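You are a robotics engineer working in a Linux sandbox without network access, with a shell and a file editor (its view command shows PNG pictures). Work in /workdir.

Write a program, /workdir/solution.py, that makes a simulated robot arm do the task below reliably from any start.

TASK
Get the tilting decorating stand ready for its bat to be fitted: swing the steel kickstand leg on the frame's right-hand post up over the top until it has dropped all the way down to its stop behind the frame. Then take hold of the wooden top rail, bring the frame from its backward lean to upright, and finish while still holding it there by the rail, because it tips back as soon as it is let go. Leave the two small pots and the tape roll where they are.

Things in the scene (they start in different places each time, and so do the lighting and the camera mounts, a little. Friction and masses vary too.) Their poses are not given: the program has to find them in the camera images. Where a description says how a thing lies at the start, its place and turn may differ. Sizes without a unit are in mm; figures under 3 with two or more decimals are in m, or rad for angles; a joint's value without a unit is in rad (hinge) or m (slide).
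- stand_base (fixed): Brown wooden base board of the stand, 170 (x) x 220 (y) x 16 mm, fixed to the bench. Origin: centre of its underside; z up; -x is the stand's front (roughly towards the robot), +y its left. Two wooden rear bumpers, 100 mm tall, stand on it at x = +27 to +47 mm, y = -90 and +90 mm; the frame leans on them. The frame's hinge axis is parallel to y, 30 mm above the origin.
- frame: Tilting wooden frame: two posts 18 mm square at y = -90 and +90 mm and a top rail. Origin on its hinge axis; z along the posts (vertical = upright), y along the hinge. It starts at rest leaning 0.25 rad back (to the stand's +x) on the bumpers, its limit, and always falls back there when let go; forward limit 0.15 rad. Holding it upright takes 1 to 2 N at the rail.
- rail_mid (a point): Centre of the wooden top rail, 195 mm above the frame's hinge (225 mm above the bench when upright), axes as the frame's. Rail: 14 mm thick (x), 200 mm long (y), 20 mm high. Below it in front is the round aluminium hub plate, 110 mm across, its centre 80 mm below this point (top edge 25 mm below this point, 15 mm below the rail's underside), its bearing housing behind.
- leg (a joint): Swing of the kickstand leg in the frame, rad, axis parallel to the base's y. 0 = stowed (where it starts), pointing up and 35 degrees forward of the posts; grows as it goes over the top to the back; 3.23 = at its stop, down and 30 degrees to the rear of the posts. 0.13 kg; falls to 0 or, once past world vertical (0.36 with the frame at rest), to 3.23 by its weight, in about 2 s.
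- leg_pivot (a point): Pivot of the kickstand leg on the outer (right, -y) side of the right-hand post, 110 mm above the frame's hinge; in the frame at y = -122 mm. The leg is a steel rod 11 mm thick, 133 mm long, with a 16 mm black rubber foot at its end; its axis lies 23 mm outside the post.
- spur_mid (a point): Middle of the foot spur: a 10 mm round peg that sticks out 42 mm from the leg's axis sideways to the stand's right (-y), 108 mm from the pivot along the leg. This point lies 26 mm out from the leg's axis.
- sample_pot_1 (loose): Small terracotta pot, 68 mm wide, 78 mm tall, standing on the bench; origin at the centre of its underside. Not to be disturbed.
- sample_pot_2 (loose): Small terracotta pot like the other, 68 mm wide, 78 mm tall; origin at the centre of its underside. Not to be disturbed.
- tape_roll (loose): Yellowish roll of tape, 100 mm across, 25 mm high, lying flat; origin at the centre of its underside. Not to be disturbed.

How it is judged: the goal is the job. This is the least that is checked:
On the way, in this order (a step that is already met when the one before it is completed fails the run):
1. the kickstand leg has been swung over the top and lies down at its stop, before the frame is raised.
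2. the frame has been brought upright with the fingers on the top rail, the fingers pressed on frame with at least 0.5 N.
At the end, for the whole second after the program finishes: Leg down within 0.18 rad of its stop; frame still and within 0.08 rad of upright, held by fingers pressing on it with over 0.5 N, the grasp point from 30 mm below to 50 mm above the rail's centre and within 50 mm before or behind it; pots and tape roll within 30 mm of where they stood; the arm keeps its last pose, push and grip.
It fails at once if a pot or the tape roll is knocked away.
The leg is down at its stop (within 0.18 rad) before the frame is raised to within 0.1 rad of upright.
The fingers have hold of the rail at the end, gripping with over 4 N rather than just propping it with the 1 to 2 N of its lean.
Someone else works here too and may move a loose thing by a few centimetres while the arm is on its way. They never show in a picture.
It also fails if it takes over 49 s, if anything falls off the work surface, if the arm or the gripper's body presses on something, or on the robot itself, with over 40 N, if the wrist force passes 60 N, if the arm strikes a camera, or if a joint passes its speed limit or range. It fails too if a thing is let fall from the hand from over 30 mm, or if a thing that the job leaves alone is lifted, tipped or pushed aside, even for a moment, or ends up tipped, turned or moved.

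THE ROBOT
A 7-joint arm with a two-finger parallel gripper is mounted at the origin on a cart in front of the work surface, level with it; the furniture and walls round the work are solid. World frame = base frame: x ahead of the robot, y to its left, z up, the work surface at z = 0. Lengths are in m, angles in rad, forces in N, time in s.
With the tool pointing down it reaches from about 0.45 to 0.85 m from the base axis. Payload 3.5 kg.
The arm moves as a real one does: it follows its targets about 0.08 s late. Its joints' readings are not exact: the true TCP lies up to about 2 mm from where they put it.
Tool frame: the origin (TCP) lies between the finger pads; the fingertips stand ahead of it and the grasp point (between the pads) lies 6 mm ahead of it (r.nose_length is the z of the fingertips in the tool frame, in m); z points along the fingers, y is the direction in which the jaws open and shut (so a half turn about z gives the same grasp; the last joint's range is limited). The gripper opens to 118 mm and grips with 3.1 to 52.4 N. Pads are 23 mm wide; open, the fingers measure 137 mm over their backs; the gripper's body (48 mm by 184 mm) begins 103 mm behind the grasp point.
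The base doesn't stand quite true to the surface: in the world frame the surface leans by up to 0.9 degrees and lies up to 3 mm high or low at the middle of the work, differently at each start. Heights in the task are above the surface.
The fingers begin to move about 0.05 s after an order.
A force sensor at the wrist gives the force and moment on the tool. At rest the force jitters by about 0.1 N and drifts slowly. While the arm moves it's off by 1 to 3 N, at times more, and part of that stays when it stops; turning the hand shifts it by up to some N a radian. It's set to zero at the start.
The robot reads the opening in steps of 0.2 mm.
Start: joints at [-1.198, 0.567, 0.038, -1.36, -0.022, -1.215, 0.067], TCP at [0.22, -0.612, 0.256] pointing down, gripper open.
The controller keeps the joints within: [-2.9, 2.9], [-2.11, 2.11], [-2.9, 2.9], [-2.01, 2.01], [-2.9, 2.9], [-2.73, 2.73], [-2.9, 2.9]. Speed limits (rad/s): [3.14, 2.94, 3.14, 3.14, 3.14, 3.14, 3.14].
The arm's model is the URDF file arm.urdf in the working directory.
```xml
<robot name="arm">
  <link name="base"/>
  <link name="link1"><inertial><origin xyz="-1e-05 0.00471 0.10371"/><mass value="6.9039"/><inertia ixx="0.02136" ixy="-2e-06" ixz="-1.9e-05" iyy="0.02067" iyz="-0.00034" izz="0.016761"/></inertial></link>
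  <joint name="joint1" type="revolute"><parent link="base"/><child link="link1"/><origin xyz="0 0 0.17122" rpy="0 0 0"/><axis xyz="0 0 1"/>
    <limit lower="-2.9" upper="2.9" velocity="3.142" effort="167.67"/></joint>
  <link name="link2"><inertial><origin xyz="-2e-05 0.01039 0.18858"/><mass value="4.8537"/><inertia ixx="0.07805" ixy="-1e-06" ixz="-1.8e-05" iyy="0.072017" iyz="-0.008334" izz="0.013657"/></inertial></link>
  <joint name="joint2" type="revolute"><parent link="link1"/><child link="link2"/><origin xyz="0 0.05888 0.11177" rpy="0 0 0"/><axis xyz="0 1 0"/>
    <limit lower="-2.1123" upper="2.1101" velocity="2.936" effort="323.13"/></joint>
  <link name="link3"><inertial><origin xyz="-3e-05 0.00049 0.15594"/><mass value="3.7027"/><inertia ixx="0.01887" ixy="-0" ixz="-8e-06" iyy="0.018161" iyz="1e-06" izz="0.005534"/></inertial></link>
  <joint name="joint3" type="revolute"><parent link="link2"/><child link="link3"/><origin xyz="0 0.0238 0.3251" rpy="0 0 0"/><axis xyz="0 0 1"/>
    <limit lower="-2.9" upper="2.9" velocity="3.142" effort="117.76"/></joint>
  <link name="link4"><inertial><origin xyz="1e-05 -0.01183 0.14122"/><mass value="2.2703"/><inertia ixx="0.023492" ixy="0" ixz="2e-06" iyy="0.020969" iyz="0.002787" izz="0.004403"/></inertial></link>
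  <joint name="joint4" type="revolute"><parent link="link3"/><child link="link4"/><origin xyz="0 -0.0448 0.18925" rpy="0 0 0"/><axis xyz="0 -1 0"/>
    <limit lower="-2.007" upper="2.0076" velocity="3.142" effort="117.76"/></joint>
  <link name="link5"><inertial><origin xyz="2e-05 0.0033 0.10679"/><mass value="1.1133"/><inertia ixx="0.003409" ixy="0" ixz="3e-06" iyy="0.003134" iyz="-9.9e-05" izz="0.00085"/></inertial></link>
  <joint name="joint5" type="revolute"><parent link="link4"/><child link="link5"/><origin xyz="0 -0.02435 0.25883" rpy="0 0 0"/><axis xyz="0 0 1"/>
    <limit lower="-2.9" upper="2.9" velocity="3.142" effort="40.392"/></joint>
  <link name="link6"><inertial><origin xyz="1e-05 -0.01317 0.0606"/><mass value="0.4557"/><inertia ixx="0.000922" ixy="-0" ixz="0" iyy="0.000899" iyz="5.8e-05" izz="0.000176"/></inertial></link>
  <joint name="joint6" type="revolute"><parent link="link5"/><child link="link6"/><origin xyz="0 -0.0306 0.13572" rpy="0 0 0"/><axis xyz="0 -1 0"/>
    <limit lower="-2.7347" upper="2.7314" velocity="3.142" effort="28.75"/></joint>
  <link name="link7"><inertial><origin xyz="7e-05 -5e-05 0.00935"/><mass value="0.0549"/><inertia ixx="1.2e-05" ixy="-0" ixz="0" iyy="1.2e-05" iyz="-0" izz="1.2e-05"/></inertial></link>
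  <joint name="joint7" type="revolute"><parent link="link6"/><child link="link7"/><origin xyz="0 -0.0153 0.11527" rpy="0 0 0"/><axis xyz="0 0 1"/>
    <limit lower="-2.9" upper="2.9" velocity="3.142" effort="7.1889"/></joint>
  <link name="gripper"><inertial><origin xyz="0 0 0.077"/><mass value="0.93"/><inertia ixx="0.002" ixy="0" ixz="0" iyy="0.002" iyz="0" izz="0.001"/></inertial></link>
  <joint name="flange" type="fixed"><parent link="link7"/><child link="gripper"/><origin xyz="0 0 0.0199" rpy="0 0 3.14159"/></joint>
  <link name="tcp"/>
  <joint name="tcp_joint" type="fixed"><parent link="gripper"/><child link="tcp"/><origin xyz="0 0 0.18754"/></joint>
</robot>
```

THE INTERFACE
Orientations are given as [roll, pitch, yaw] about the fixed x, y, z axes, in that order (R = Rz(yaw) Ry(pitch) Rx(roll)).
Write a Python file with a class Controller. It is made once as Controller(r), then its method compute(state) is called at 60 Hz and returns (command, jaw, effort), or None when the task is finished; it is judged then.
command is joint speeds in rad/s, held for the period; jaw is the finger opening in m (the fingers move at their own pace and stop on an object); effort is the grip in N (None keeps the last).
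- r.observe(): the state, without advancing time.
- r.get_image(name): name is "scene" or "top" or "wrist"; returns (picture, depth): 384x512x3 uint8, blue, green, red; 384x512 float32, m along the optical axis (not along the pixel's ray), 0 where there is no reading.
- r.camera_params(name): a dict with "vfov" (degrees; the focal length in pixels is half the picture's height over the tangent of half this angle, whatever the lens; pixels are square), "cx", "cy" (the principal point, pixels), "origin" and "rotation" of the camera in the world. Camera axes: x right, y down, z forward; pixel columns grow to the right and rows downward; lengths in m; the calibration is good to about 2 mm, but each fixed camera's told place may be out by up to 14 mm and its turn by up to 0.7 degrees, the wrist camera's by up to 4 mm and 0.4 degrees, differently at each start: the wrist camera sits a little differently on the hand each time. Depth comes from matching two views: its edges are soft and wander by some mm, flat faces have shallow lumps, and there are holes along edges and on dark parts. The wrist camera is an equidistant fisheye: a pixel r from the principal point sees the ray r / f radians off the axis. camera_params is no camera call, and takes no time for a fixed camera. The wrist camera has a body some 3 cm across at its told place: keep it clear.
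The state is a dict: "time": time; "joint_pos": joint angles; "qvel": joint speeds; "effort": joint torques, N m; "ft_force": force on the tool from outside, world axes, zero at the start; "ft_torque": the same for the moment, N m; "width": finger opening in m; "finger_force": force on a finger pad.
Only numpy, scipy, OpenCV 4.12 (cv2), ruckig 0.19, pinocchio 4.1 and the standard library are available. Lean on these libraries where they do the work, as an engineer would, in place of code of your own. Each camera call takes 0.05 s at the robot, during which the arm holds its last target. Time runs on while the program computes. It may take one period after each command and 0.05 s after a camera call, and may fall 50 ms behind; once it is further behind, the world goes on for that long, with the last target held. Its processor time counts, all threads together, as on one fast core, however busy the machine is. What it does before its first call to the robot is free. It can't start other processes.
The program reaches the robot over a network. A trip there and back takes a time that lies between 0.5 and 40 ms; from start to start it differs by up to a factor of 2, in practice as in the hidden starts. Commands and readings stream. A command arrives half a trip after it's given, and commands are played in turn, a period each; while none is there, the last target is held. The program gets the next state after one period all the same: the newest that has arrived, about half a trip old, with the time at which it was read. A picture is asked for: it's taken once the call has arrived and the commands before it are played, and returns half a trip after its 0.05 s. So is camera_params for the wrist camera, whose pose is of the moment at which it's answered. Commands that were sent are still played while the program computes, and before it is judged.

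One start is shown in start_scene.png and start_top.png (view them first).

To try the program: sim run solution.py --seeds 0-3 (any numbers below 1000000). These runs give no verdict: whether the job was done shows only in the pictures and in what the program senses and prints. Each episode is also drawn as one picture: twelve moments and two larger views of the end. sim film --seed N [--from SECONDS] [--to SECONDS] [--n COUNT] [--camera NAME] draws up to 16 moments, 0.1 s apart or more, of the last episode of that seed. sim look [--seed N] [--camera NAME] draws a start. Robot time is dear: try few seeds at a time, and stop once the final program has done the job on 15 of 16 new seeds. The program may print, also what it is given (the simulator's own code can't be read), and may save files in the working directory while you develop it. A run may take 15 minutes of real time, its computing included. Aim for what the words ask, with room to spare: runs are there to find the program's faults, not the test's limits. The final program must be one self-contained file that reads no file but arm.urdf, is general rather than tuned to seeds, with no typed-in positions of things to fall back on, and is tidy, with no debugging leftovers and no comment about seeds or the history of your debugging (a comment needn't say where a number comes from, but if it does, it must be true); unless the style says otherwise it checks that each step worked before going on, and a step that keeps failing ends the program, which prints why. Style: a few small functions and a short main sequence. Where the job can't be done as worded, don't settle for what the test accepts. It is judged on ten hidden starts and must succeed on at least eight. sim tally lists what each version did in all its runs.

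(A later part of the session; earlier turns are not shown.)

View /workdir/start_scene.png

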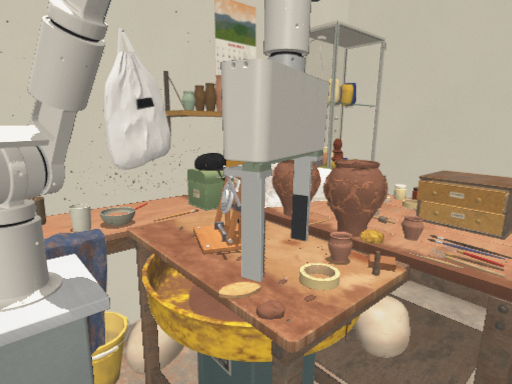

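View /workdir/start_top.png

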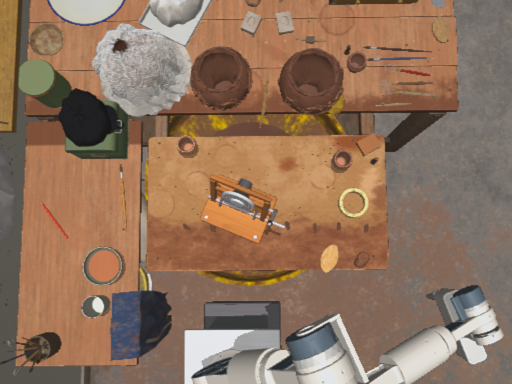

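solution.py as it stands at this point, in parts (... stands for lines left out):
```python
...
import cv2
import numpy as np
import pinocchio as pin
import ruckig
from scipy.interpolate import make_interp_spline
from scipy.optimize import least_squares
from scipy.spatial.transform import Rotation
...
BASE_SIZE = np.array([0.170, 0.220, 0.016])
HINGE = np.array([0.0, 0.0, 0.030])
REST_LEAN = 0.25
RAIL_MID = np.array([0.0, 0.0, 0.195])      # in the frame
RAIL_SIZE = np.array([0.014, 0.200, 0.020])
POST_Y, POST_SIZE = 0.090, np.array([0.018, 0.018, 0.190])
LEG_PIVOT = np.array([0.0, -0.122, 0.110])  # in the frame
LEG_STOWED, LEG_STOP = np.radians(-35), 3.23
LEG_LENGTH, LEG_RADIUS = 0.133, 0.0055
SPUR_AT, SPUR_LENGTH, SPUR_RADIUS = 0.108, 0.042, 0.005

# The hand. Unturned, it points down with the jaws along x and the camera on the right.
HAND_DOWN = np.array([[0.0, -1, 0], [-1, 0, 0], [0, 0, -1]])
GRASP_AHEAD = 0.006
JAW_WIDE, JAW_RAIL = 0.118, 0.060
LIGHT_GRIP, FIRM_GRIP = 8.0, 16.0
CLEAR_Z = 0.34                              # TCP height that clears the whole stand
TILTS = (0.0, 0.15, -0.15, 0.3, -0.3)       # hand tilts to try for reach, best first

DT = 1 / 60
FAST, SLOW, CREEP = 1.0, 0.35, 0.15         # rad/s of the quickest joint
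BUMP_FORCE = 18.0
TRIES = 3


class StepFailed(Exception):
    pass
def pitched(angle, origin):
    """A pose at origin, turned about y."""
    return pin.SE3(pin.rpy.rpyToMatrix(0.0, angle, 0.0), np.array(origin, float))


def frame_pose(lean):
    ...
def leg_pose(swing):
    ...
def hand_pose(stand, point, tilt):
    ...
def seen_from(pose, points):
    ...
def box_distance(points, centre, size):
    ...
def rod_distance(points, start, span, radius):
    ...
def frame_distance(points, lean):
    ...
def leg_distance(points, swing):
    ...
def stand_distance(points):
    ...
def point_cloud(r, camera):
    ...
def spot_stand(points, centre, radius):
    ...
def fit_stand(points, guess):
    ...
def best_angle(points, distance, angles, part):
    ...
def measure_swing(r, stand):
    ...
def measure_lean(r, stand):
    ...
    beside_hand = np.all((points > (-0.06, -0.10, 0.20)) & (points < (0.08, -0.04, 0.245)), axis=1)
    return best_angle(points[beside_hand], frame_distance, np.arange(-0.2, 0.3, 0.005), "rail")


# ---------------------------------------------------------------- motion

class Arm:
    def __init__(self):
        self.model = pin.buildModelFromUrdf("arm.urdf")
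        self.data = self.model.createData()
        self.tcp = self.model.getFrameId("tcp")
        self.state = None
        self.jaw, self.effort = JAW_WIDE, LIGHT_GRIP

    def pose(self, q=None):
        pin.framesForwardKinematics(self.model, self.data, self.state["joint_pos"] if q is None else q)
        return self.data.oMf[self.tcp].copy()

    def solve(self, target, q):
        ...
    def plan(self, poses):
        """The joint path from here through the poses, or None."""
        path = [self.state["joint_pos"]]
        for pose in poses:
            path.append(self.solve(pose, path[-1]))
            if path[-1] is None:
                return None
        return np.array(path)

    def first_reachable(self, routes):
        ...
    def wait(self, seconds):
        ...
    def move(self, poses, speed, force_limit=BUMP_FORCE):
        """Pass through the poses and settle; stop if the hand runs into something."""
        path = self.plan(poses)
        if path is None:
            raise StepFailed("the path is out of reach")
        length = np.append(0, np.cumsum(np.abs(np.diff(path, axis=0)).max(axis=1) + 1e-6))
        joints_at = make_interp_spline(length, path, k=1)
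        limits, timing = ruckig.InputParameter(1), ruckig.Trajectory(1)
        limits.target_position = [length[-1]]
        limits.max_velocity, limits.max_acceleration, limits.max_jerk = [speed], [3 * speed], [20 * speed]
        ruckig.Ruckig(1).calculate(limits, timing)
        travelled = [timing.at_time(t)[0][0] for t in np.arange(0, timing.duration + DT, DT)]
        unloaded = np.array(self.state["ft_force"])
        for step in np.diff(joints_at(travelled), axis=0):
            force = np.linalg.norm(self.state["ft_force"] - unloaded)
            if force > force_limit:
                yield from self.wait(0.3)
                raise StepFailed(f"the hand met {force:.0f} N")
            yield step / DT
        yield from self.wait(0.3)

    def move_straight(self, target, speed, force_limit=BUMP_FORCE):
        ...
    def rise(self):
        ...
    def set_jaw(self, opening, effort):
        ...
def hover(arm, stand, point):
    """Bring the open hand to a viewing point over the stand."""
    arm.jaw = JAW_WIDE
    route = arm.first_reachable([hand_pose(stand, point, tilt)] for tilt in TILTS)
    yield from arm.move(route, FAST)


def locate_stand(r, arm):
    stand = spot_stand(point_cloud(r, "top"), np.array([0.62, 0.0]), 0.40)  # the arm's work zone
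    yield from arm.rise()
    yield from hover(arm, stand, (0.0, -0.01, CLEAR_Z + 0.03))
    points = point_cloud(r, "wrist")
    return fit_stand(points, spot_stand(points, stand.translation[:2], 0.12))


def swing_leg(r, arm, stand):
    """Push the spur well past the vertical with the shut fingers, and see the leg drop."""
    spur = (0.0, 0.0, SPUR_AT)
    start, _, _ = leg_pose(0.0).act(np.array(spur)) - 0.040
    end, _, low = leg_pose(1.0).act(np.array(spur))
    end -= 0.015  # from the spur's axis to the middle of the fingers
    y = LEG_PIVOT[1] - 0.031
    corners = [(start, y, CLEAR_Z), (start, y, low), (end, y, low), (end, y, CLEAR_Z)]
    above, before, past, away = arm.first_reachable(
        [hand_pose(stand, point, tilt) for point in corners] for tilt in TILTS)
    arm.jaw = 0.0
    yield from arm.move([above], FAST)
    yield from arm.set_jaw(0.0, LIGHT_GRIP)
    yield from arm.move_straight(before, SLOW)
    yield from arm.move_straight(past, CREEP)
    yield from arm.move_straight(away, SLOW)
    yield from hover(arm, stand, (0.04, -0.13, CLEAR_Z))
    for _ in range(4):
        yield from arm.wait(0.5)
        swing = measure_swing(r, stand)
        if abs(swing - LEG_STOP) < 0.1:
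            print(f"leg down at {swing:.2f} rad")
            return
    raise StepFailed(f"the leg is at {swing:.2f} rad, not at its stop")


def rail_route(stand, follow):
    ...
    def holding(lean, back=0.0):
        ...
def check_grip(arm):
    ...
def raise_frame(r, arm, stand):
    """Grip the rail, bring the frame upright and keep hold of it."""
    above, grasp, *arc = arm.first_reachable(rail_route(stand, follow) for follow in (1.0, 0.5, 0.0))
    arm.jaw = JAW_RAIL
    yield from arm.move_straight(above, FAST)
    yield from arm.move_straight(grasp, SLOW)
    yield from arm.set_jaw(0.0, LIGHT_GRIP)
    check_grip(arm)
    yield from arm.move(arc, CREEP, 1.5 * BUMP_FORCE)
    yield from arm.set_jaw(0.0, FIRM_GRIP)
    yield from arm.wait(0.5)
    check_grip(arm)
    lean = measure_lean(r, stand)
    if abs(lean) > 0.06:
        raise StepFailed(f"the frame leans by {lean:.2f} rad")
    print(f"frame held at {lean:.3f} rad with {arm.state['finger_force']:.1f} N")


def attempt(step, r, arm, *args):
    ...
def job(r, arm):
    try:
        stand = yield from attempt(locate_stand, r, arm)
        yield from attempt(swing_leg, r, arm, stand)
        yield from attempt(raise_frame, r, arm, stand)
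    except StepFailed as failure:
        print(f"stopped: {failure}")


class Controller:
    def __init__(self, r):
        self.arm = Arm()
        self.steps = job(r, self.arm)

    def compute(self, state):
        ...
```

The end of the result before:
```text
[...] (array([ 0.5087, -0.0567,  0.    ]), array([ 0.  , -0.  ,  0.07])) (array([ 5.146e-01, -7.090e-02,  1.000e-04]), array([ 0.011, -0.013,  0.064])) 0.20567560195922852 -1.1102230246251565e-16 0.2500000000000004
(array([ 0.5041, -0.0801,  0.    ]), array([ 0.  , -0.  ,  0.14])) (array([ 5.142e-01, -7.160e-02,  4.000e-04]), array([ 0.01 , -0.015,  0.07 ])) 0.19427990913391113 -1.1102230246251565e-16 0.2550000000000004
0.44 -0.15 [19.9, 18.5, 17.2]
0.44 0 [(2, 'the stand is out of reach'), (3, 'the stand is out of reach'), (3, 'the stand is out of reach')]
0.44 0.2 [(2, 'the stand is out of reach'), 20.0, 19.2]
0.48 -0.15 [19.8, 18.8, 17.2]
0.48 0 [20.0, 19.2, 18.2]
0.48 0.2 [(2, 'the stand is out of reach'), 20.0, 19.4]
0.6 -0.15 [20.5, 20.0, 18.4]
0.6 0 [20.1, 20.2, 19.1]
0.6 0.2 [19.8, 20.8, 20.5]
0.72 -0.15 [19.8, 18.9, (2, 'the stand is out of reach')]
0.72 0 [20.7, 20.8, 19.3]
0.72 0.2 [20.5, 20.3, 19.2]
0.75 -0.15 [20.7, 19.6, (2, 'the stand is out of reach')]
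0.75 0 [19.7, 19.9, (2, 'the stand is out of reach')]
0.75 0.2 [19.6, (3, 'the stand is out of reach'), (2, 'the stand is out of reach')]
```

```bash
cd /workdir; cat > mkdev.sh <<'E'
cat solution.py - > dev.py <<'F'

import pickle,time
_C=Controller;_pc=point_cloud;LOG=[];CL=[]
def point_cloud(r,c):
    p=_pc(r,c);CL.append(p.astype('f4'));return p
_fs=fit_stand
def fit_stand(p,g):
    T=_fs(p,g);print('stand',T.translation.round(3),pin.rpy.matrixToRpy(T.rotation).round(3));CL.append(T.homogeneous);return T
_ba=best_angle
def best_angle(points,distance,angles,part):
    s=np.array([np.exp(-(distance(points, a) / 0.003) ** 2).sum() for a in angles]);b=angles[s.argmax()]
    print(part,LOG[-1][0].round(1),'angle %.3f support %.0f other %.0f'%(b,s.max(),s[abs(angles-b)>.15].max()));return _ba(points,distance,angles,part)
class Controller(_C):
    def compute(s,st):
        s.arm.state=st
        LOG.append(np.r_[st['time'],s.arm.pose().translation,st['ft_force'],st['width'],st['finger_force']])
        o=super().compute(st)
        if o is None: pickle.dump((np.array(LOG),CL),open(f'data/d_{time.time_ns()}.pkl','wb'));print(LOG[-1].round(3))
        return o
F
E
sh mkdev.sh; sim run dev.py --seeds 0-1
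```

```text
seed 0: ran (24.12 s, 0.59 s of it while the program computed)
  peaks (forces smoothed over 0.04 s; joint_speed as a share of its limit): {'wrist_N': 16.61, 'joint_speed': 0.32}
  printed:
    stand [ 0.668 -0.019  0.008] [ 0.011  0.01  -0.384]
    leg 14.1 angle 3.220 support 211 other 23
    leg down at 3.22 rad
    rail 22.6 angle 0.000 support 1554 other 0
    frame held at 0.000 rad with 16.1 N
    [ 2.2642e+01  6.6900e-01 -2.2000e-02  2.4200e-01  1.3510e+00 -3.6190e+00
      1.1465e+01  1.4000e-02  1.6051e+01]
seed 1: ran (21.84 s, 0.59 s of it while the program computed)
  peaks (forces smoothed over 0.04 s; joint_speed as a share of its limit): {'wrist_N': 15.36, 'joint_speed': 0.33}
  printed:
    stand [0.552 0.064 0.001] [0.011 0.017 0.364]
    leg 13.1 angle 3.220 support 213 other 13
    leg down at 3.22 rad
    rail 20.3 angle 0.010 support 2456 other 0
    frame held at 0.010 rad with 16.0 N
    [2.0333e+01 5.5600e-01 6.2000e-02 2.3100e-01 4.7200e-01 4.6830e+00
     1.1768e+01 1.4000e-02 1.6015e+01]
seed 0 drawn, picture: /workdir/pics/film_8_0.png
seed 1 drawn, picture: /workdir/pics/film_8_1.png
2 run
```

View /workdir/pics/film_8_0.png

```bash
cd /workdir; cat > lg.py <<'E'
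import pickle,glob,numpy as np,sys
np.set_printoptions(linewidth=200,precision=4,suppress=True)
for f in sorted(glob.glob('data/d_*'))[-int(sys.argv[1]):]:
    L,C=pickle.load(open(f,'rb'));print(f);print(L[L[:,0]>float(sys.argv[2])][::15])
E
python lg.py 2 6
```

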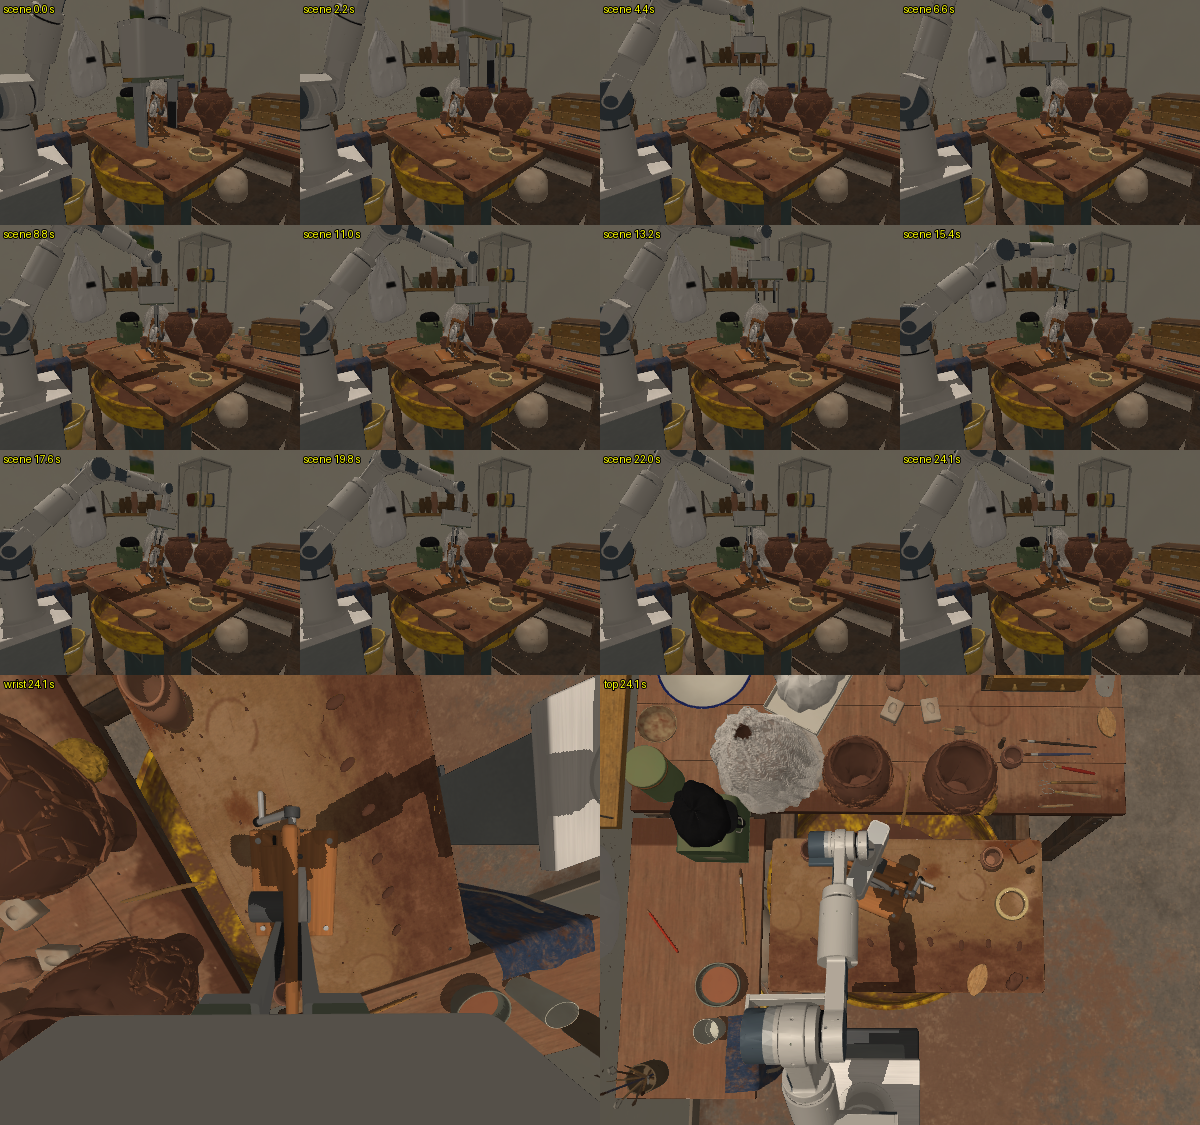

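```text
data/d_1799221664846251781.pkl
[[ 6.0083  0.5659 -0.0994  0.3032 -0.1708  0.0417  0.4286  0.0005  0.    ]
 [ 6.2583  0.5654 -0.0986  0.2656  0.2219  0.5491  0.7499  0.0005  0.    ]
 [ 6.5083  0.5644 -0.0978  0.2324  0.2426 -0.1991 -0.4549  0.0005  0.    ]
 [ 6.7583  0.5638 -0.0976  0.2238  0.0597  0.1402  0.1682  0.0005  0.    ]
 [ 7.0083  0.5636 -0.0976  0.2237  0.1063  0.01    0.1667  0.0005  0.    ]
 [ 7.2583  0.5637 -0.0972  0.2236  0.026  -0.2412  0.4334  0.0005  0.    ]
 [ 7.5083  0.5736 -0.0933  0.2227 -0.2182 -0.4226  0.3507  0.0005  0.    ]
 [ 7.7583  0.5879 -0.0883  0.2229 -0.6614 -0.9509  1.3176  0.0005  0.3694]
 [ 8.0083  0.6017 -0.0831  0.2231 -0.738   0.1261  0.7286  0.0005  0.2208]
 [ 8.2583  0.6148 -0.0781  0.2229 -0.5066 -0.179   0.165   0.0005  0.1269]
 [ 8.5083  0.6275 -0.0732  0.2227 -0.0901  0.142  -0.1256  0.0005  0.0513]
 [ 8.7583  0.6399 -0.0687  0.2225  0.2893  0.0103 -0.0636  0.0005  0.0104]
 [ 9.0083  0.6519 -0.064   0.2223 -0.3082 -0.007  -0.4268  0.0005  0.    ]
 [ 9.2583  0.6635 -0.0598  0.2221  0.1024  0.1062  0.1939  0.0005  0.    ]
 [ 9.5083  0.6748 -0.0555  0.2219 -0.0835  0.0088 -0.0915  0.0005  0.    ]
 [ 9.7583  0.6816 -0.0528  0.2216  0.0922  0.0864  0.2381  0.0005  0.    ]
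 [10.0083  0.6822 -0.0526  0.2218 -0.1685  0.0329  0.023   0.0005  0.    ]
 [10.2583  0.6822 -0.0526  0.2218 -0.1261  0.1215 -0.028   0.0005  0.    ]
 [10.5083  0.6818 -0.0528  0.2286  0.6288 -0.4483 -1.2168  0.0005  0.    ]
 [10.7583  0.6832 -0.0535  0.2672 -0.366   0.6076 -0.5753  0.0005  0.    ]
 [11.0083  0.684  -0.0543  0.306  -0.3008 -0.1715 -0.0424  0.0005  0.    ]
 [11.2583  0.6848 -0.0541  0.334   0.3463  0.2494  0.5914  0.0005  0.    ]
 [11.5083  0.6846 -0.054   0.3382  0.2246 -0.1503 -0.0332  0.0005  0.    ]
 [11.7583  0.6846 -0.0533  0.3381  0.2087  0.0521 -0.0582  0.0014  0.    ]
 [12.0083  0.6734 -0.051   0.3402  1.547  -0.875  -0.3991  0.0522  0.    ]
 [12.2583  0.6446 -0.0449  0.3439 -0.6316  0.7211  0.389   0.1099  0.    ]
 [12.5083  0.6422 -0.0443  0.3422  0.027   0.0268  0.3868  0.1178  0.    ]
 [12.7583  0.6421 -0.0443  0.3413 -0.1301  0.0715  0.5903  0.118   0.    ]
 [13.0083  0.6421 -0.0443  0.3397  0.0779 -0.0724  0.1946  0.118   0.    ]
 [13.4     0.6422 -0.0441  0.3393 -0.0117 -0.8585  0.3623  0.1069  0.    ]
 [13.65    0.6326 -0.0006  0.3288  0.9263 -1.2683 -0.3212  0.0618  0.    ]
 [13.9     0.6202  0.0799  0.311   0.8117  1.5654 -0.3809  0.06    0.    ]
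 [14.15    0.6195  0.0883  0.3114  0.3738  0.1862 -0.0777  0.06    0.    ]
 [14.4     0.62    0.0879  0.3123  0.1273  0.1557  0.0228  0.06    0.    ]
 [14.65    0.6199  0.0866  0.3099  0.5033 -0.0649  0.7189  0.06    0.    ]
 [14.9     0.6125  0.083   0.2812  0.399  -0.4345  0.1901  0.06    0.    ]
 [15.15    0.6048  0.0797  0.2501  0.0895 -0.3934 -0.3285  0.06    0.    ]
 [15.4     0.6006  0.0779  0.2329  0.3976 -0.     -0.0579  0.06    0.    ]
 [15.65    0.6004  0.0779  0.23    0.1648  0.0201 -0.1202  0.06    0.    ]
 [15.9     0.6004  0.0779  0.2296  0.1861  0.0534 -0.0266  0.0457  0.    ]
 [16.15    0.6009  0.0781  0.2294  2.3773  2.0616  2.1906  0.014   8.0054]
 [16.4     0.6009  0.0781  0.2294  2.3728  1.7328  1.9306  0.014   8.0045]
 [16.65    0.6008  0.078   0.2294  4.0128  2.46    8.4358  0.014   8.0231]
 [16.9     0.5993  0.0777  0.2258  6.2775  1.5782 13.5147  0.0142  8.0469]
 [17.15    0.5942  0.0758  0.2257  3.7935  5.8579 10.5193  0.014   8.0102]
 [17.4     0.5895  0.0741  0.2268  3.1285  4.447  10.8198  0.014   8.0174]
 [17.65    0.5848  0.0723  0.2277  2.6087  4.6129 10.9219  0.014   8.0147]
 [17.9     0.5801  0.0706  0.2285  2.5989  5.0107 11.2945  0.014   8.0152]
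 [18.15    0.5753  0.0688  0.2292  2.135   4.8026 11.3839  0.014   8.0147]
 [18.4     0.5706  0.067   0.2298  1.9223  4.5222 11.6035  0.014   8.0147]
 [18.65    0.5658  0.0652  0.2302  1.1969  4.693  11.7115  0.014   8.0147]
 [18.9     0.561   0.0634  0.2305  0.853   4.2877 11.9117  0.014   8.0144]
 [19.15    0.5571  0.0619  0.2306  0.5102  4.0207  9.7871  0.014   8.0125]
 [19.4     0.5564  0.0617  0.2306  0.4474  4.4727 11.5635  0.014   8.0122]
 [19.65    0.5564  0.0617  0.2306  0.5781  4.6205 11.6906  0.014  16.0147]
 [19.9     0.5564  0.0617  0.2306  0.4388  4.675  11.6837  0.014  16.0147]
 [20.15    0.5564  0.0617  0.2306  0.4172  4.5835 11.7221  0.014  16.0147]]
data/d_1799221665687647363.pkl
[[ 6.0083  0.5646 -0.1486  0.3465  0.6927 -0.1815  0.1154  0.0005  0.    ]
 [ 6.2583  0.5646 -0.1486  0.3461  0.4756 -0.4432  0.2732  0.0005  0.    ]
 [ 6.5083  0.5645 -0.1475  0.3315 -0.5551 -0.6654  0.5585  0.0005  0.    ]
 [ 6.7583  0.5644 -0.1458  0.2939  0.4986 -0.559   0.377   0.0005  0.    ]
 [ 7.0083  0.5644 -0.1443  0.2565  0.4924 -0.4485  0.3218  0.0005  0.    ]
 [ 7.2583  0.5643 -0.1433  0.2325  0.5943 -0.0519 -0.5842  0.0005  0.    ]
 [ 7.5083  0.5646 -0.1432  0.2307  0.6266 -0.331   0.0305  0.0005  0.    ]
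 [ 7.7583  0.5646 -0.1432  0.2307  0.7184 -0.3296  0.0262  0.0005  0.    ]
 [ 8.0083  0.5665 -0.144   0.2282 -0.0766 -0.4717 -0.3119  0.0005  0.    ]
 [ 8.2583  0.5798 -0.1473  0.2295  0.9102 -0.3952  0.0026  0.0005  0.    ]
 [ 8.5083  0.5912 -0.1535  0.2299 -0.3264  0.8836  0.8054  0.0005  0.436 ]
 [ 8.7583  0.6025 -0.1595  0.23    0.7735  0.198   0.4812  0.0005  0.2493]
 [ 9.0083  0.6137 -0.1643  0.2298  0.3027 -0.2221  0.6554  0.0005  0.1532]
 [ 9.2583  0.6246 -0.1688  0.2297  0.4414 -0.2661  0.2905  0.0005  0.0872]
 [ 9.5083  0.6353 -0.1732  0.2295  0.2997 -0.1478 -0.1927  0.0005  0.0392]
 [ 9.7583  0.6456 -0.1776  0.2294  0.753  -0.3684  0.095   0.0005  0.    ]
 [10.0083  0.6557 -0.1818  0.2293  0.1957  0.0159 -0.431   0.0005  0.    ]
 [10.2583  0.6655 -0.1859  0.2292  0.0617 -0.1676 -0.2469  0.0005  0.    ]
 [10.5083  0.6751 -0.1899  0.229   0.62   -0.501   0.1908  0.0005  0.    ]
 [10.7583  0.6817 -0.1927  0.2287  0.4361 -0.5504  0.2799  0.0005  0.    ]
 [11.0083  0.6826 -0.193   0.2289  0.5148 -0.2264  0.0509  0.0005  0.    ]
 [11.2583  0.6826 -0.193   0.2289  0.4722 -0.3107  0.1023  0.0005  0.    ]
 [11.5083  0.6821 -0.1931  0.2333  0.7521 -0.3435 -1.4582  0.0005  0.    ]
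 [11.7583  0.6828 -0.1939  0.2689  0.8264 -0.8634  0.4515  0.0005  0.    ]
 [12.0083  0.683  -0.1947  0.3081  0.5582 -0.7568 -0.62    0.0005  0.    ]
 [12.2583  0.6832 -0.1954  0.339   0.5632  0.3993  0.3888  0.0005  0.    ]
 [12.5083  0.6831 -0.1948  0.3457  0.6706 -0.0652 -0.1465  0.0005  0.    ]
 [12.7583  0.6831 -0.1945  0.3459  0.6952 -0.3036  0.0451  0.0005  0.    ]
 [13.0083  0.6786 -0.1914  0.3478  1.2502 -1.9119 -0.0155  0.0408  0.    ]
 [13.2583  0.6597 -0.1651  0.3505 -0.0106  0.4541  0.2409  0.0986  0.    ]
 [13.5083  0.6577 -0.1599  0.3493  0.5237 -0.2011  0.0351  0.1178  0.    ]
 [13.7583  0.6578 -0.159   0.3487  0.6398 -0.4035  0.0275  0.118   0.    ]
 [14.0083  0.6579 -0.1586  0.3471  0.4734 -0.2757  0.2558  0.118   0.    ]
 [14.3917  0.658  -0.1585  0.3466  0.4666 -0.5392  0.4195  0.11    0.    ]
 [14.6417  0.6698 -0.1397  0.3418  0.0436 -1.2933  0.1728  0.0625  0.    ]
 [14.8917  0.7037 -0.089   0.3282  0.3768 -0.9328 -0.853   0.06    0.    ]
 [15.1417  0.727  -0.0541  0.3177  0.2981  0.3483 -0.2974  0.06    0.    ]
 [15.3917  0.7312 -0.0478  0.3185  0.6683 -0.5114 -0.1468  0.06    0.    ]
 [15.6417  0.7312 -0.0479  0.3195  0.706  -0.5135 -0.2063  0.06    0.    ]
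 [15.8917  0.7308 -0.0479  0.3216  0.3381 -0.3654  0.648   0.06    0.    ]
 [16.1417  0.7279 -0.0466  0.3085  0.9602 -0.2391 -0.0552  0.06    0.    ]
 [16.3917  0.7232 -0.0451  0.2885  0.1097 -0.9339  0.2525  0.06    0.    ]
 [16.6417  0.7179 -0.0436  0.2649  0.7188 -0.1324  0.268   0.06    0.    ]
 [16.8917  0.7129 -0.0419  0.2426  1.1647 -0.5945 -0.1276  0.06    0.    ]
 [17.1417  0.712  -0.0401  0.2372  0.7388 -0.1473  0.2669  0.06    0.    ]
 [17.3917  0.7121 -0.0398  0.2372  0.7083 -0.4345  0.1407  0.06    0.    ]
 [17.6417  0.7128 -0.04    0.2371  3.2715 -2.5113  1.0369  0.0159  1.213 ]
 [17.8917  0.7129 -0.04    0.2371  2.3456 -2.7875 -0.4029  0.014   8.0001]
 [18.1417  0.7128 -0.0399  0.2371  2.673  -5.9223  5.1004  0.014   8.0094]
 [18.3917  0.7123 -0.0397  0.2372  4.3913 -3.6511  6.7464  0.014   8.0211]
 [18.6417  0.71   -0.0388  0.2376  5.2471 -4.92   15.4416  0.014   8.0421]
 [18.8917  0.7067 -0.0374  0.2383  5.1608 -4.9324 13.8532  0.014   8.0493]
 [19.1417  0.7034 -0.0361  0.239   4.428  -4.9814 13.6535  0.014   8.0474]
 [19.3917  0.7001 -0.0347  0.2396  4.0978 -4.6693 13.126   0.014   8.0458]
 [19.6417  0.6966 -0.0333  0.2401  3.8372 -4.1864 13.2554  0.014   8.0446]
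 [19.8917  0.693  -0.0318  0.2406  3.1718 -4.5403 12.8999  0.014   8.0436]
 [20.1417  0.6893 -0.0303  0.2411  3.1484 -4.5779 12.7498  0.014   8.0428]
 [20.3917  0.6855 -0.0288  0.2414  2.7867 -4.1361 12.6735  0.014   8.0416]
 [20.6417  0.6817 -0.0272  0.2417  2.5603 -4.2789 12.1637  0.014   8.0407]
 [20.8917  0.6777 -0.0256  0.2419  2.0946 -4.184  12.0463  0.014   8.0403]
 [21.1417  0.6737 -0.024   0.242   1.6501 -3.4779 12.0893  0.014   8.0395]
 [21.3917  0.6699 -0.0224  0.2421  1.1732 -3.5795 10.3127  0.014   8.0482]
 [21.6417  0.6687 -0.0219  0.242   1.1227 -3.5175 10.9814  0.014   8.0482]
 [21.8917  0.6687 -0.0219  0.242   1.0549 -3.4931 11.1345  0.014   8.047 ]
 [22.1417  0.6687 -0.0219  0.242   1.4405 -3.5958 11.5219  0.0138 16.0507]
 [22.3917  0.6687 -0.0219  0.242   1.3558 -3.6989 11.4224  0.0138 16.0506]
 [22.6417  0.6687 -0.0219  0.242   1.3509 -3.6192 11.4653  0.0138 16.0506]]
```

```bash
cd /workdir; python - <<'E'
s=open('solution.py').read()
def rep(a,b):
    global s
    assert s.count(a)==1,a
    s=s.replace(a,b)
rep("LIGHT_GRIP, FIRM_GRIP = 8.0, 16.0","LIGHT_GRIP, FIRM_GRIP = 6.0, 16.0           # light while the frame turns, firm to hold it")
rep("    def __init__(self):\n","    def __init__(self, state):\n")
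rep("        self.state = None\n","        self.state = state\n        self.target = np.array(state[\"joint_pos\"])  # where the speeds sent so far lead\n")
rep('self.state["joint_pos"] if q is None','self.target if q is None')
rep('path = [self.state["joint_pos"]]','path = [self.target]')
rep("            yield step / DT\n","            self.target = self.target + step\n            yield step / DT\n")
rep("self.arm = Arm()","self.arm = Arm(r.observe())")
rep('''def locate_stand(r, arm):
    stand = spot_stand(point_cloud(r, "top"), np.array([0.62, 0.0]), 0.40)  # the arm's work zone
    yield from arm.rise()
    yield from hover(arm, stand, (0.0, -0.01, CLEAR_Z + 0.03))
    points = point_cloud(r, "wrist")
    return fit_stand(points, spot_stand(points, stand.translation[:2], 0.12))
''','''def find_stand(r, arm):
    """Search the arm's whole work zone from above, with the hand raised and out of the way."""
    yield from arm.rise()
    return spot_stand(point_cloud(r, "top"), WORK_CENTRE, WORK_RADIUS)


def survey_stand(r, arm, rough):
    """Fix the stand's pose from close by."""
    yield from hover(arm, rough, (0.0, -0.01, CLEAR_Z + 0.03))
    points = point_cloud(r, "wrist")
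    return fit_stand(points, spot_stand(points, rough.translation[:2], 0.12))
''')
rep('''        stand = yield from attempt(locate_stand, r, arm)
''','''        rough = yield from attempt(find_stand, r, arm)
        stand = yield from attempt(survey_stand, r, arm, rough)
''')
rep("DT = 1 / 60\n","WORK_CENTRE, WORK_RADIUS = np.array([0.62, 0.0]), 0.40  # the zone that the arm can reach\nDT = 1 / 60\n")
rep('''    spur = (0.0, 0.0, SPUR_AT)
    start, _, _ = leg_pose(0.0).act(np.array(spur)) - 0.040
    end, _, low = leg_pose(1.0).act(np.array(spur))
    end -= 0.015  # from the spur's axis to the middle of the fingers
    y = LEG_PIVOT[1] - 0.031
''','''    stowed, tipped = (leg_pose(swing).act(np.array([0, 0, SPUR_AT])) for swing in (0.0, 1.0))
    start = stowed[0] - 0.040      # room to come down in front of the spur
    end = tipped[0] - 0.015        # the backs of the fingers lead the TCP
    y, low = LEG_PIVOT[1] - 0.031, tipped[2]  # on the spur, clear of the rod and its foot
''')
rep("TILTS = (0.0, 0.15, -0.15, 0.3, -0.3)       # hand tilts to try for reach, best first","TILTS = (0, 0.15, -0.15, 0.3, -0.3, 0.4, -0.4)  # hand tilts to try for reach, best first")
rep("pin.rpy.rpyToMatrix(0.0, angle, 0.0)","pin.rpy.rpyToMatrix(0.0, float(angle), 0.0)")
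rep("arc, CREEP, 1.5 * BUMP_FORCE","arc, CREEP, 2 * BUMP_FORCE")
open('solution.py','w').write(s)
E
sed -i 's/s.arm.pose().translation/s.arm.pose(st["joint_pos"]).translation/' mkdev.sh; sh mkdev.sh; sim run dev.py --seeds 2-4; python lg.py 1 8
```

```text
seed 2: ran (22.12 s, 0.5 s of it while the program computed)
  peaks (forces smoothed over 0.04 s; joint_speed as a share of its limit): {'wrist_N': 11.3, 'joint_speed': 0.32}
  printed:
    stand [ 0.525 -0.055 -0.001] [ 0.015  0.011 -0.33 ]
    leg 13.5 angle 3.220 support 198 other 20
    leg down at 3.22 rad
    rail 20.6 angle 0.000 support 2266 other 0
    frame held at 0.000 rad with 15.9 N
    [ 2.0625e+01  5.2700e-01 -6.0000e-02  2.3100e-01  1.6100e-01 -6.2060e+00
     -8.3940e+00  1.4000e-02  1.5949e+01]
seed 3: ran (21.55 s, 0.57 s of it while the program computed)
  peaks (forces smoothed over 0.04 s; joint_speed as a share of its limit): {'wrist_N': 11.95, 'joint_speed': 0.32}
  printed:
    stand [ 0.514 -0.07  -0.001] [ 0.011 -0.011  0.065]
    leg 12.9 angle 3.220 support 213 other 25
    leg down at 3.22 rad
    rail 20.0 angle 0.000 support 2349 other 0
    frame held at 0.000 rad with 16.0 N
    [ 2.0017e+01  5.1200e-01 -7.4000e-02  2.2800e-01  2.4570e+00  6.5400e+00
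      2.7750e+00  1.4000e-02  1.6017e+01]
seed 4: ran (22.75 s, 0.6 s of it while the program computed)
  peaks (forces smoothed over 0.04 s; joint_speed as a share of its limit): {'wrist_N': 11.94, 'joint_speed': 0.32}
  printed:
    stand [ 0.572 -0.016  0.001] [ 0.001  0.015 -0.33 ]
    leg 13.8 angle 3.220 support 200 other 18
    leg down at 3.22 rad
    rail 21.3 angle 0.000 support 2332 other 0
    frame held at 0.000 rad with 16.0 N
    [ 2.1258e+01  5.7500e-01 -1.8000e-02  2.3300e-01  8.9700e-01 -1.3850e+00
     -1.0505e+01  1.4000e-02  1.5983e+01]
seed 2 drawn, picture: /workdir/pics/film_11_2.png
seed 3 drawn, picture: /workdir/pics/film_11_3.png
seed 4 drawn, picture: /workdir/pics/film_11_4.png
3 run
data/d_1799221713399953119.pkl
[[  8.0083   0.4775  -0.1454   0.2247  -0.1448   0.6123   0.1265   0.0005   0.    ]
 [  8.2583   0.4878  -0.1481   0.2241   0.0858   0.6917   0.349    0.0005   0.    ]
 [  8.5083   0.5022  -0.1518   0.2243  -2.634    0.8909   1.3317   0.0005   0.7081]
 [  8.7583   0.5154  -0.1574   0.2245  -0.493    0.947    0.158    0.0005   0.2576]
 [  9.0083   0.5284  -0.1627   0.2243  -0.4166   0.3211   0.1358   0.0005   0.1536]
 [  9.2583   0.5412  -0.1673   0.2242  -0.0619   0.0904   0.2626   0.0005   0.08  ]
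 [  9.5083   0.5537  -0.1715   0.224   -0.1598   0.1619   0.0514   0.0005   0.0292]
 [  9.7583   0.566   -0.1757   0.2238  -0.3884   0.1868   0.211    0.0005   0.    ]
 [ 10.0083   0.5781  -0.1798   0.2236  -0.2395   0.1472   0.255    0.0005   0.    ]
 [ 10.2583   0.5898  -0.1839   0.2234  -0.0215   0.5534  -0.0285   0.0005   0.    ]
 [ 10.5083   0.5974  -0.1865   0.2231  -0.2983   0.2485  -0.1909   0.0005   0.    ]
 [ 10.7583   0.5982  -0.1868   0.2232  -0.147    0.4113   0.0866   0.0005   0.    ]
 [ 11.0083   0.5982  -0.1868   0.2232  -0.2697   0.4479   0.0416   0.0005   0.    ]
 [ 11.2583   0.5977  -0.1868   0.2286  -0.1333   0.5748  -0.8123   0.0005   0.    ]
 [ 11.5083   0.5987  -0.1877   0.2653   0.6595   0.9401  -0.6107   0.0005   0.    ]
 [ 11.7583   0.5991  -0.1884   0.3041   0.1517   1.1415  -0.5754   0.0005   0.    ]
 [ 12.0083   0.5996  -0.189    0.3344  -0.0089  -0.2192   0.7144   0.0005   0.    ]
 [ 12.2583   0.5995  -0.1883   0.3399   0.0324   0.6813  -0.06     0.0005   0.    ]
 [ 12.5083   0.5995  -0.1879   0.3398   0.0736   0.3223   0.0047   0.0005   0.    ]
 [ 12.7583   0.5928  -0.1816   0.3418  -0.1054  -0.1924   0.0758   0.0446   0.    ]
 [ 13.0083   0.573   -0.1561   0.3443  -0.331    0.9359   0.6005   0.1026   0.    ]
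 [ 13.2583   0.5723  -0.1544   0.343   -0.0431   0.4516   0.0457   0.1178   0.    ]
 [ 13.5083   0.5724  -0.1539   0.342   -0.0807   0.3269   0.1428   0.118    0.    ]
 [ 13.7583   0.5725  -0.1536   0.3408  -0.1044   0.3016   0.0836   0.118    0.    ]
 [ 14.1417   0.5729  -0.1525   0.3395  -0.1015   0.1172   0.7955   0.1      0.    ]
 [ 14.3917   0.5954  -0.1126   0.3306   0.1686  -0.6328   0.6178   0.0609   0.    ]
 [ 14.6417   0.6308  -0.0524   0.3128   0.686    1.1259  -0.1178   0.06     0.    ]
 [ 14.8917   0.6392  -0.0382   0.311    0.1415   0.1633  -0.3388   0.06     0.    ]
 [ 15.1417   0.6394  -0.0382   0.3122   0.0819   0.261   -0.3141   0.06     0.    ]
 [ 15.3917   0.6393  -0.0382   0.3142  -0.0866   0.1179   0.9513   0.06     0.    ]
 [ 15.6417   0.6344  -0.0374   0.2925   0.0765   0.0134   0.6517   0.06     0.    ]
 [ 15.8917   0.6263  -0.036    0.2598   0.0736  -0.2869   0.2057   0.06     0.    ]
 [ 16.1417   0.6201  -0.0345   0.2356  -0.1218   0.3441  -0.2173   0.06     0.    ]
 [ 16.3917   0.619   -0.0325   0.2283  -0.0738   0.2274   0.2016   0.06     0.    ]
 [ 16.6417   0.6191  -0.0321   0.2276   0.1255   0.1068   0.282    0.06     0.    ]
 [ 16.8917   0.6196  -0.0321   0.2274  -3.6574   0.0272   7.903    0.014    6.197 ]
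 [ 17.1417   0.6197  -0.0322   0.2273   2.2408  -2.0922   3.2343   0.014    5.9995]
 [ 17.3917   0.6197  -0.0322   0.2273   2.2475  -2.0597   3.2147   0.014    5.9994]
 [ 17.6417   0.6193  -0.0321   0.2257   5.0478  -1.6237  10.8979   0.014    5.9889]
 [ 17.8917   0.6153  -0.0304   0.2245   3.5308  -3.4075   8.537    0.014    5.9967]
 [ 18.1417   0.6108  -0.0289   0.2254   3.6097  -2.8391   7.2188   0.014    5.9988]
 [ 18.3917   0.6063  -0.0273   0.2263   3.1894  -3.0991   6.6026   0.014    6.0003]
 [ 18.6417   0.6016  -0.0257   0.2271   2.9593  -2.4195   6.0728   0.014    6.0026]
 [ 18.8917   0.5969  -0.024    0.2277   2.4368  -2.691    5.8075   0.014    6.0052]
 [ 19.1417   0.5922  -0.0224   0.2282   2.788   -1.4969   3.6736   0.014    6.0142]
 [ 19.3917   0.5861  -0.0205   0.2294   1.604    1.7945 -11.5351   0.0142   6.0444]
 [ 19.6417   0.5824  -0.0199   0.2324   2.0348   1.178  -11.3617   0.014    6.0196]
 [ 19.8917   0.578   -0.0186   0.2331   2.0323   1.1134 -11.1663   0.014    5.9995]
 [ 20.1417   0.5753  -0.0177   0.2335   1.9507   1.1514 -10.9024   0.014    5.981 ]
 [ 20.3917   0.5753  -0.0177   0.2335   1.599    1.0229  -9.3522   0.014    5.983 ]
 [ 20.6417   0.5753  -0.0177   0.2335   1.9929   0.9413 -10.3066   0.014   15.9766]
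 [ 20.8917   0.5753  -0.0177   0.2335   1.3706  -0.9542  -9.9076   0.014   15.9784]
 [ 21.1417   0.5754  -0.0177   0.2335   0.9607  -1.4851 -10.4662   0.014   15.9835]]
```

```bash
cd /workdir; sim film --seed 4 --from 7.5 --to 22.5 --n 16 --camera wrist; sim film --seed 3 --from 7.5 --to 21.5 --n 6 --camera scene
```

```text
picture: /workdir/pics/part_0_4.png
picture: /workdir/pics/part_1_3.png
```

View /workdir/pics/part_0_4.png

View /workdir/pics/part_1_3.png

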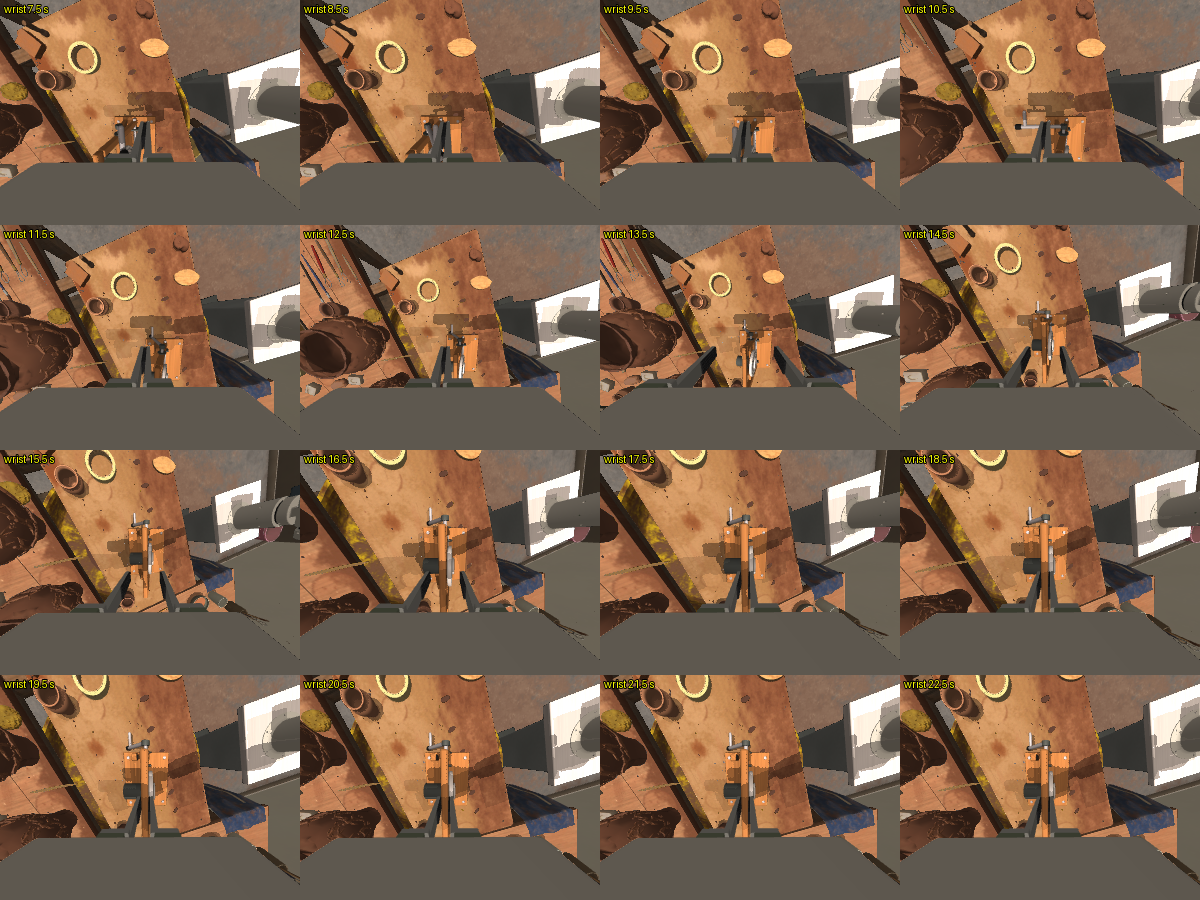

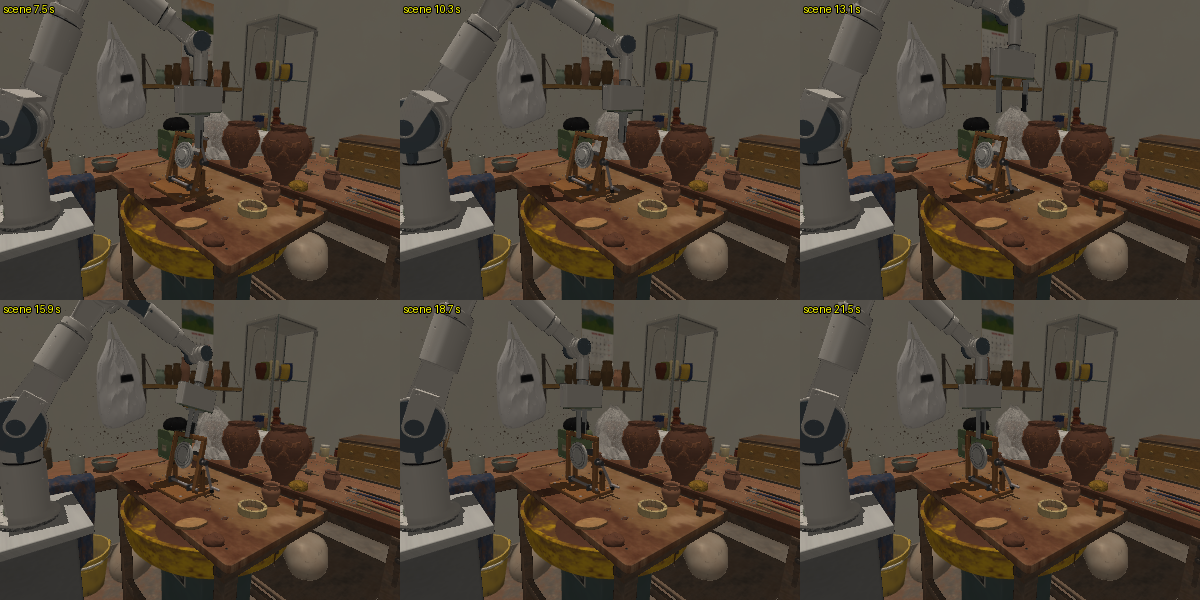

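```bash
cd /workdir; sim run solution.py --seeds 100-107
```

```text
seed 100: ran (22.3 s, 0.47 s of it while the program computed)
  peaks (forces smoothed over 0.04 s; joint_speed as a share of its limit): {'wrist_N': 11.98, 'joint_speed': 0.32}
  printed:
    leg down at 3.22 rad
    frame held at 0.000 rad with 16.0 N
seed 101: ran (3.43 s, 0.18 s of it while the program computed)
  peaks (forces smoothed over 0.04 s; joint_speed as a share of its limit): {'wrist_N': 0.72, 'joint_speed': 0.11}
  printed:
    survey_stand: the stand is out of reach; trying again
    survey_stand: the stand is out of reach; trying again
    stopped: survey_stand keeps failing: the stand is out of reach
seed 102: ran (23.41 s, 0.5 s of it while the program computed)
  peaks (forces smoothed over 0.04 s; joint_speed as a share of its limit): {'wrist_N': 9.46, 'joint_speed': 0.32}
  printed:
    leg down at 3.22 rad
    frame held at 0.005 rad with 16.0 N
seed 103: ran (21.01 s, 0.49 s of it while the program computed)
  peaks (forces smoothed over 0.04 s; joint_speed as a share of its limit): {'wrist_N': 12.4, 'joint_speed': 0.32}
  printed:
    leg down at 3.22 rad
    frame held at -0.005 rad with 15.9 N
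seed 104: ran (22.32 s, 0.47 s of it while the program computed)
  peaks (forces smoothed over 0.04 s; joint_speed as a share of its limit): {'wrist_N': 12.37, 'joint_speed': 0.32}
  printed:
    leg down at 3.22 rad
    frame held at 0.005 rad with 16.0 N
seed 105: ran (22.72 s, 0.47 s of it while the program computed)
  peaks (forces smoothed over 0.04 s; joint_speed as a share of its limit): {'wrist_N': 12.9, 'joint_speed': 0.32}
  printed:
    leg down at 3.24 rad
    frame held at -0.015 rad with 15.9 N
seed 106: ran (22.01 s, 0.47 s of it while the program computed)
  peaks (forces smoothed over 0.04 s; joint_speed as a share of its limit): {'wrist_N': 22.04, 'joint_speed': 0.32}
  printed:
    leg down at 3.22 rad
    frame held at -0.005 rad with 16.0 N
seed 107: ran (23.32 s, 0.45 s of it while the program computed)
  peaks (forces smoothed over 0.04 s; joint_speed as a share of its limit): {'wrist_N': 7.35, 'joint_speed': 0.32}
  printed:
    leg down at 3.24 rad
    frame held at -0.005 rad with 16.0 N
seed 100 drawn, picture: /workdir/pics/film_19_100.png
seed 101 drawn, picture: /workdir/pics/film_19_101.png
seed 102 drawn, picture: /workdir/pics/film_19_102.png
seed 103 drawn, picture: /workdir/pics/film_19_103.png
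seed 104 drawn, picture: /workdir/pics/film_19_104.png
seed 105 drawn, picture: /workdir/pics/film_19_105.png
seed 106 drawn, picture: /workdir/pics/film_19_106.png
seed 107 drawn, picture: /workdir/pics/film_19_107.png
8 run
```

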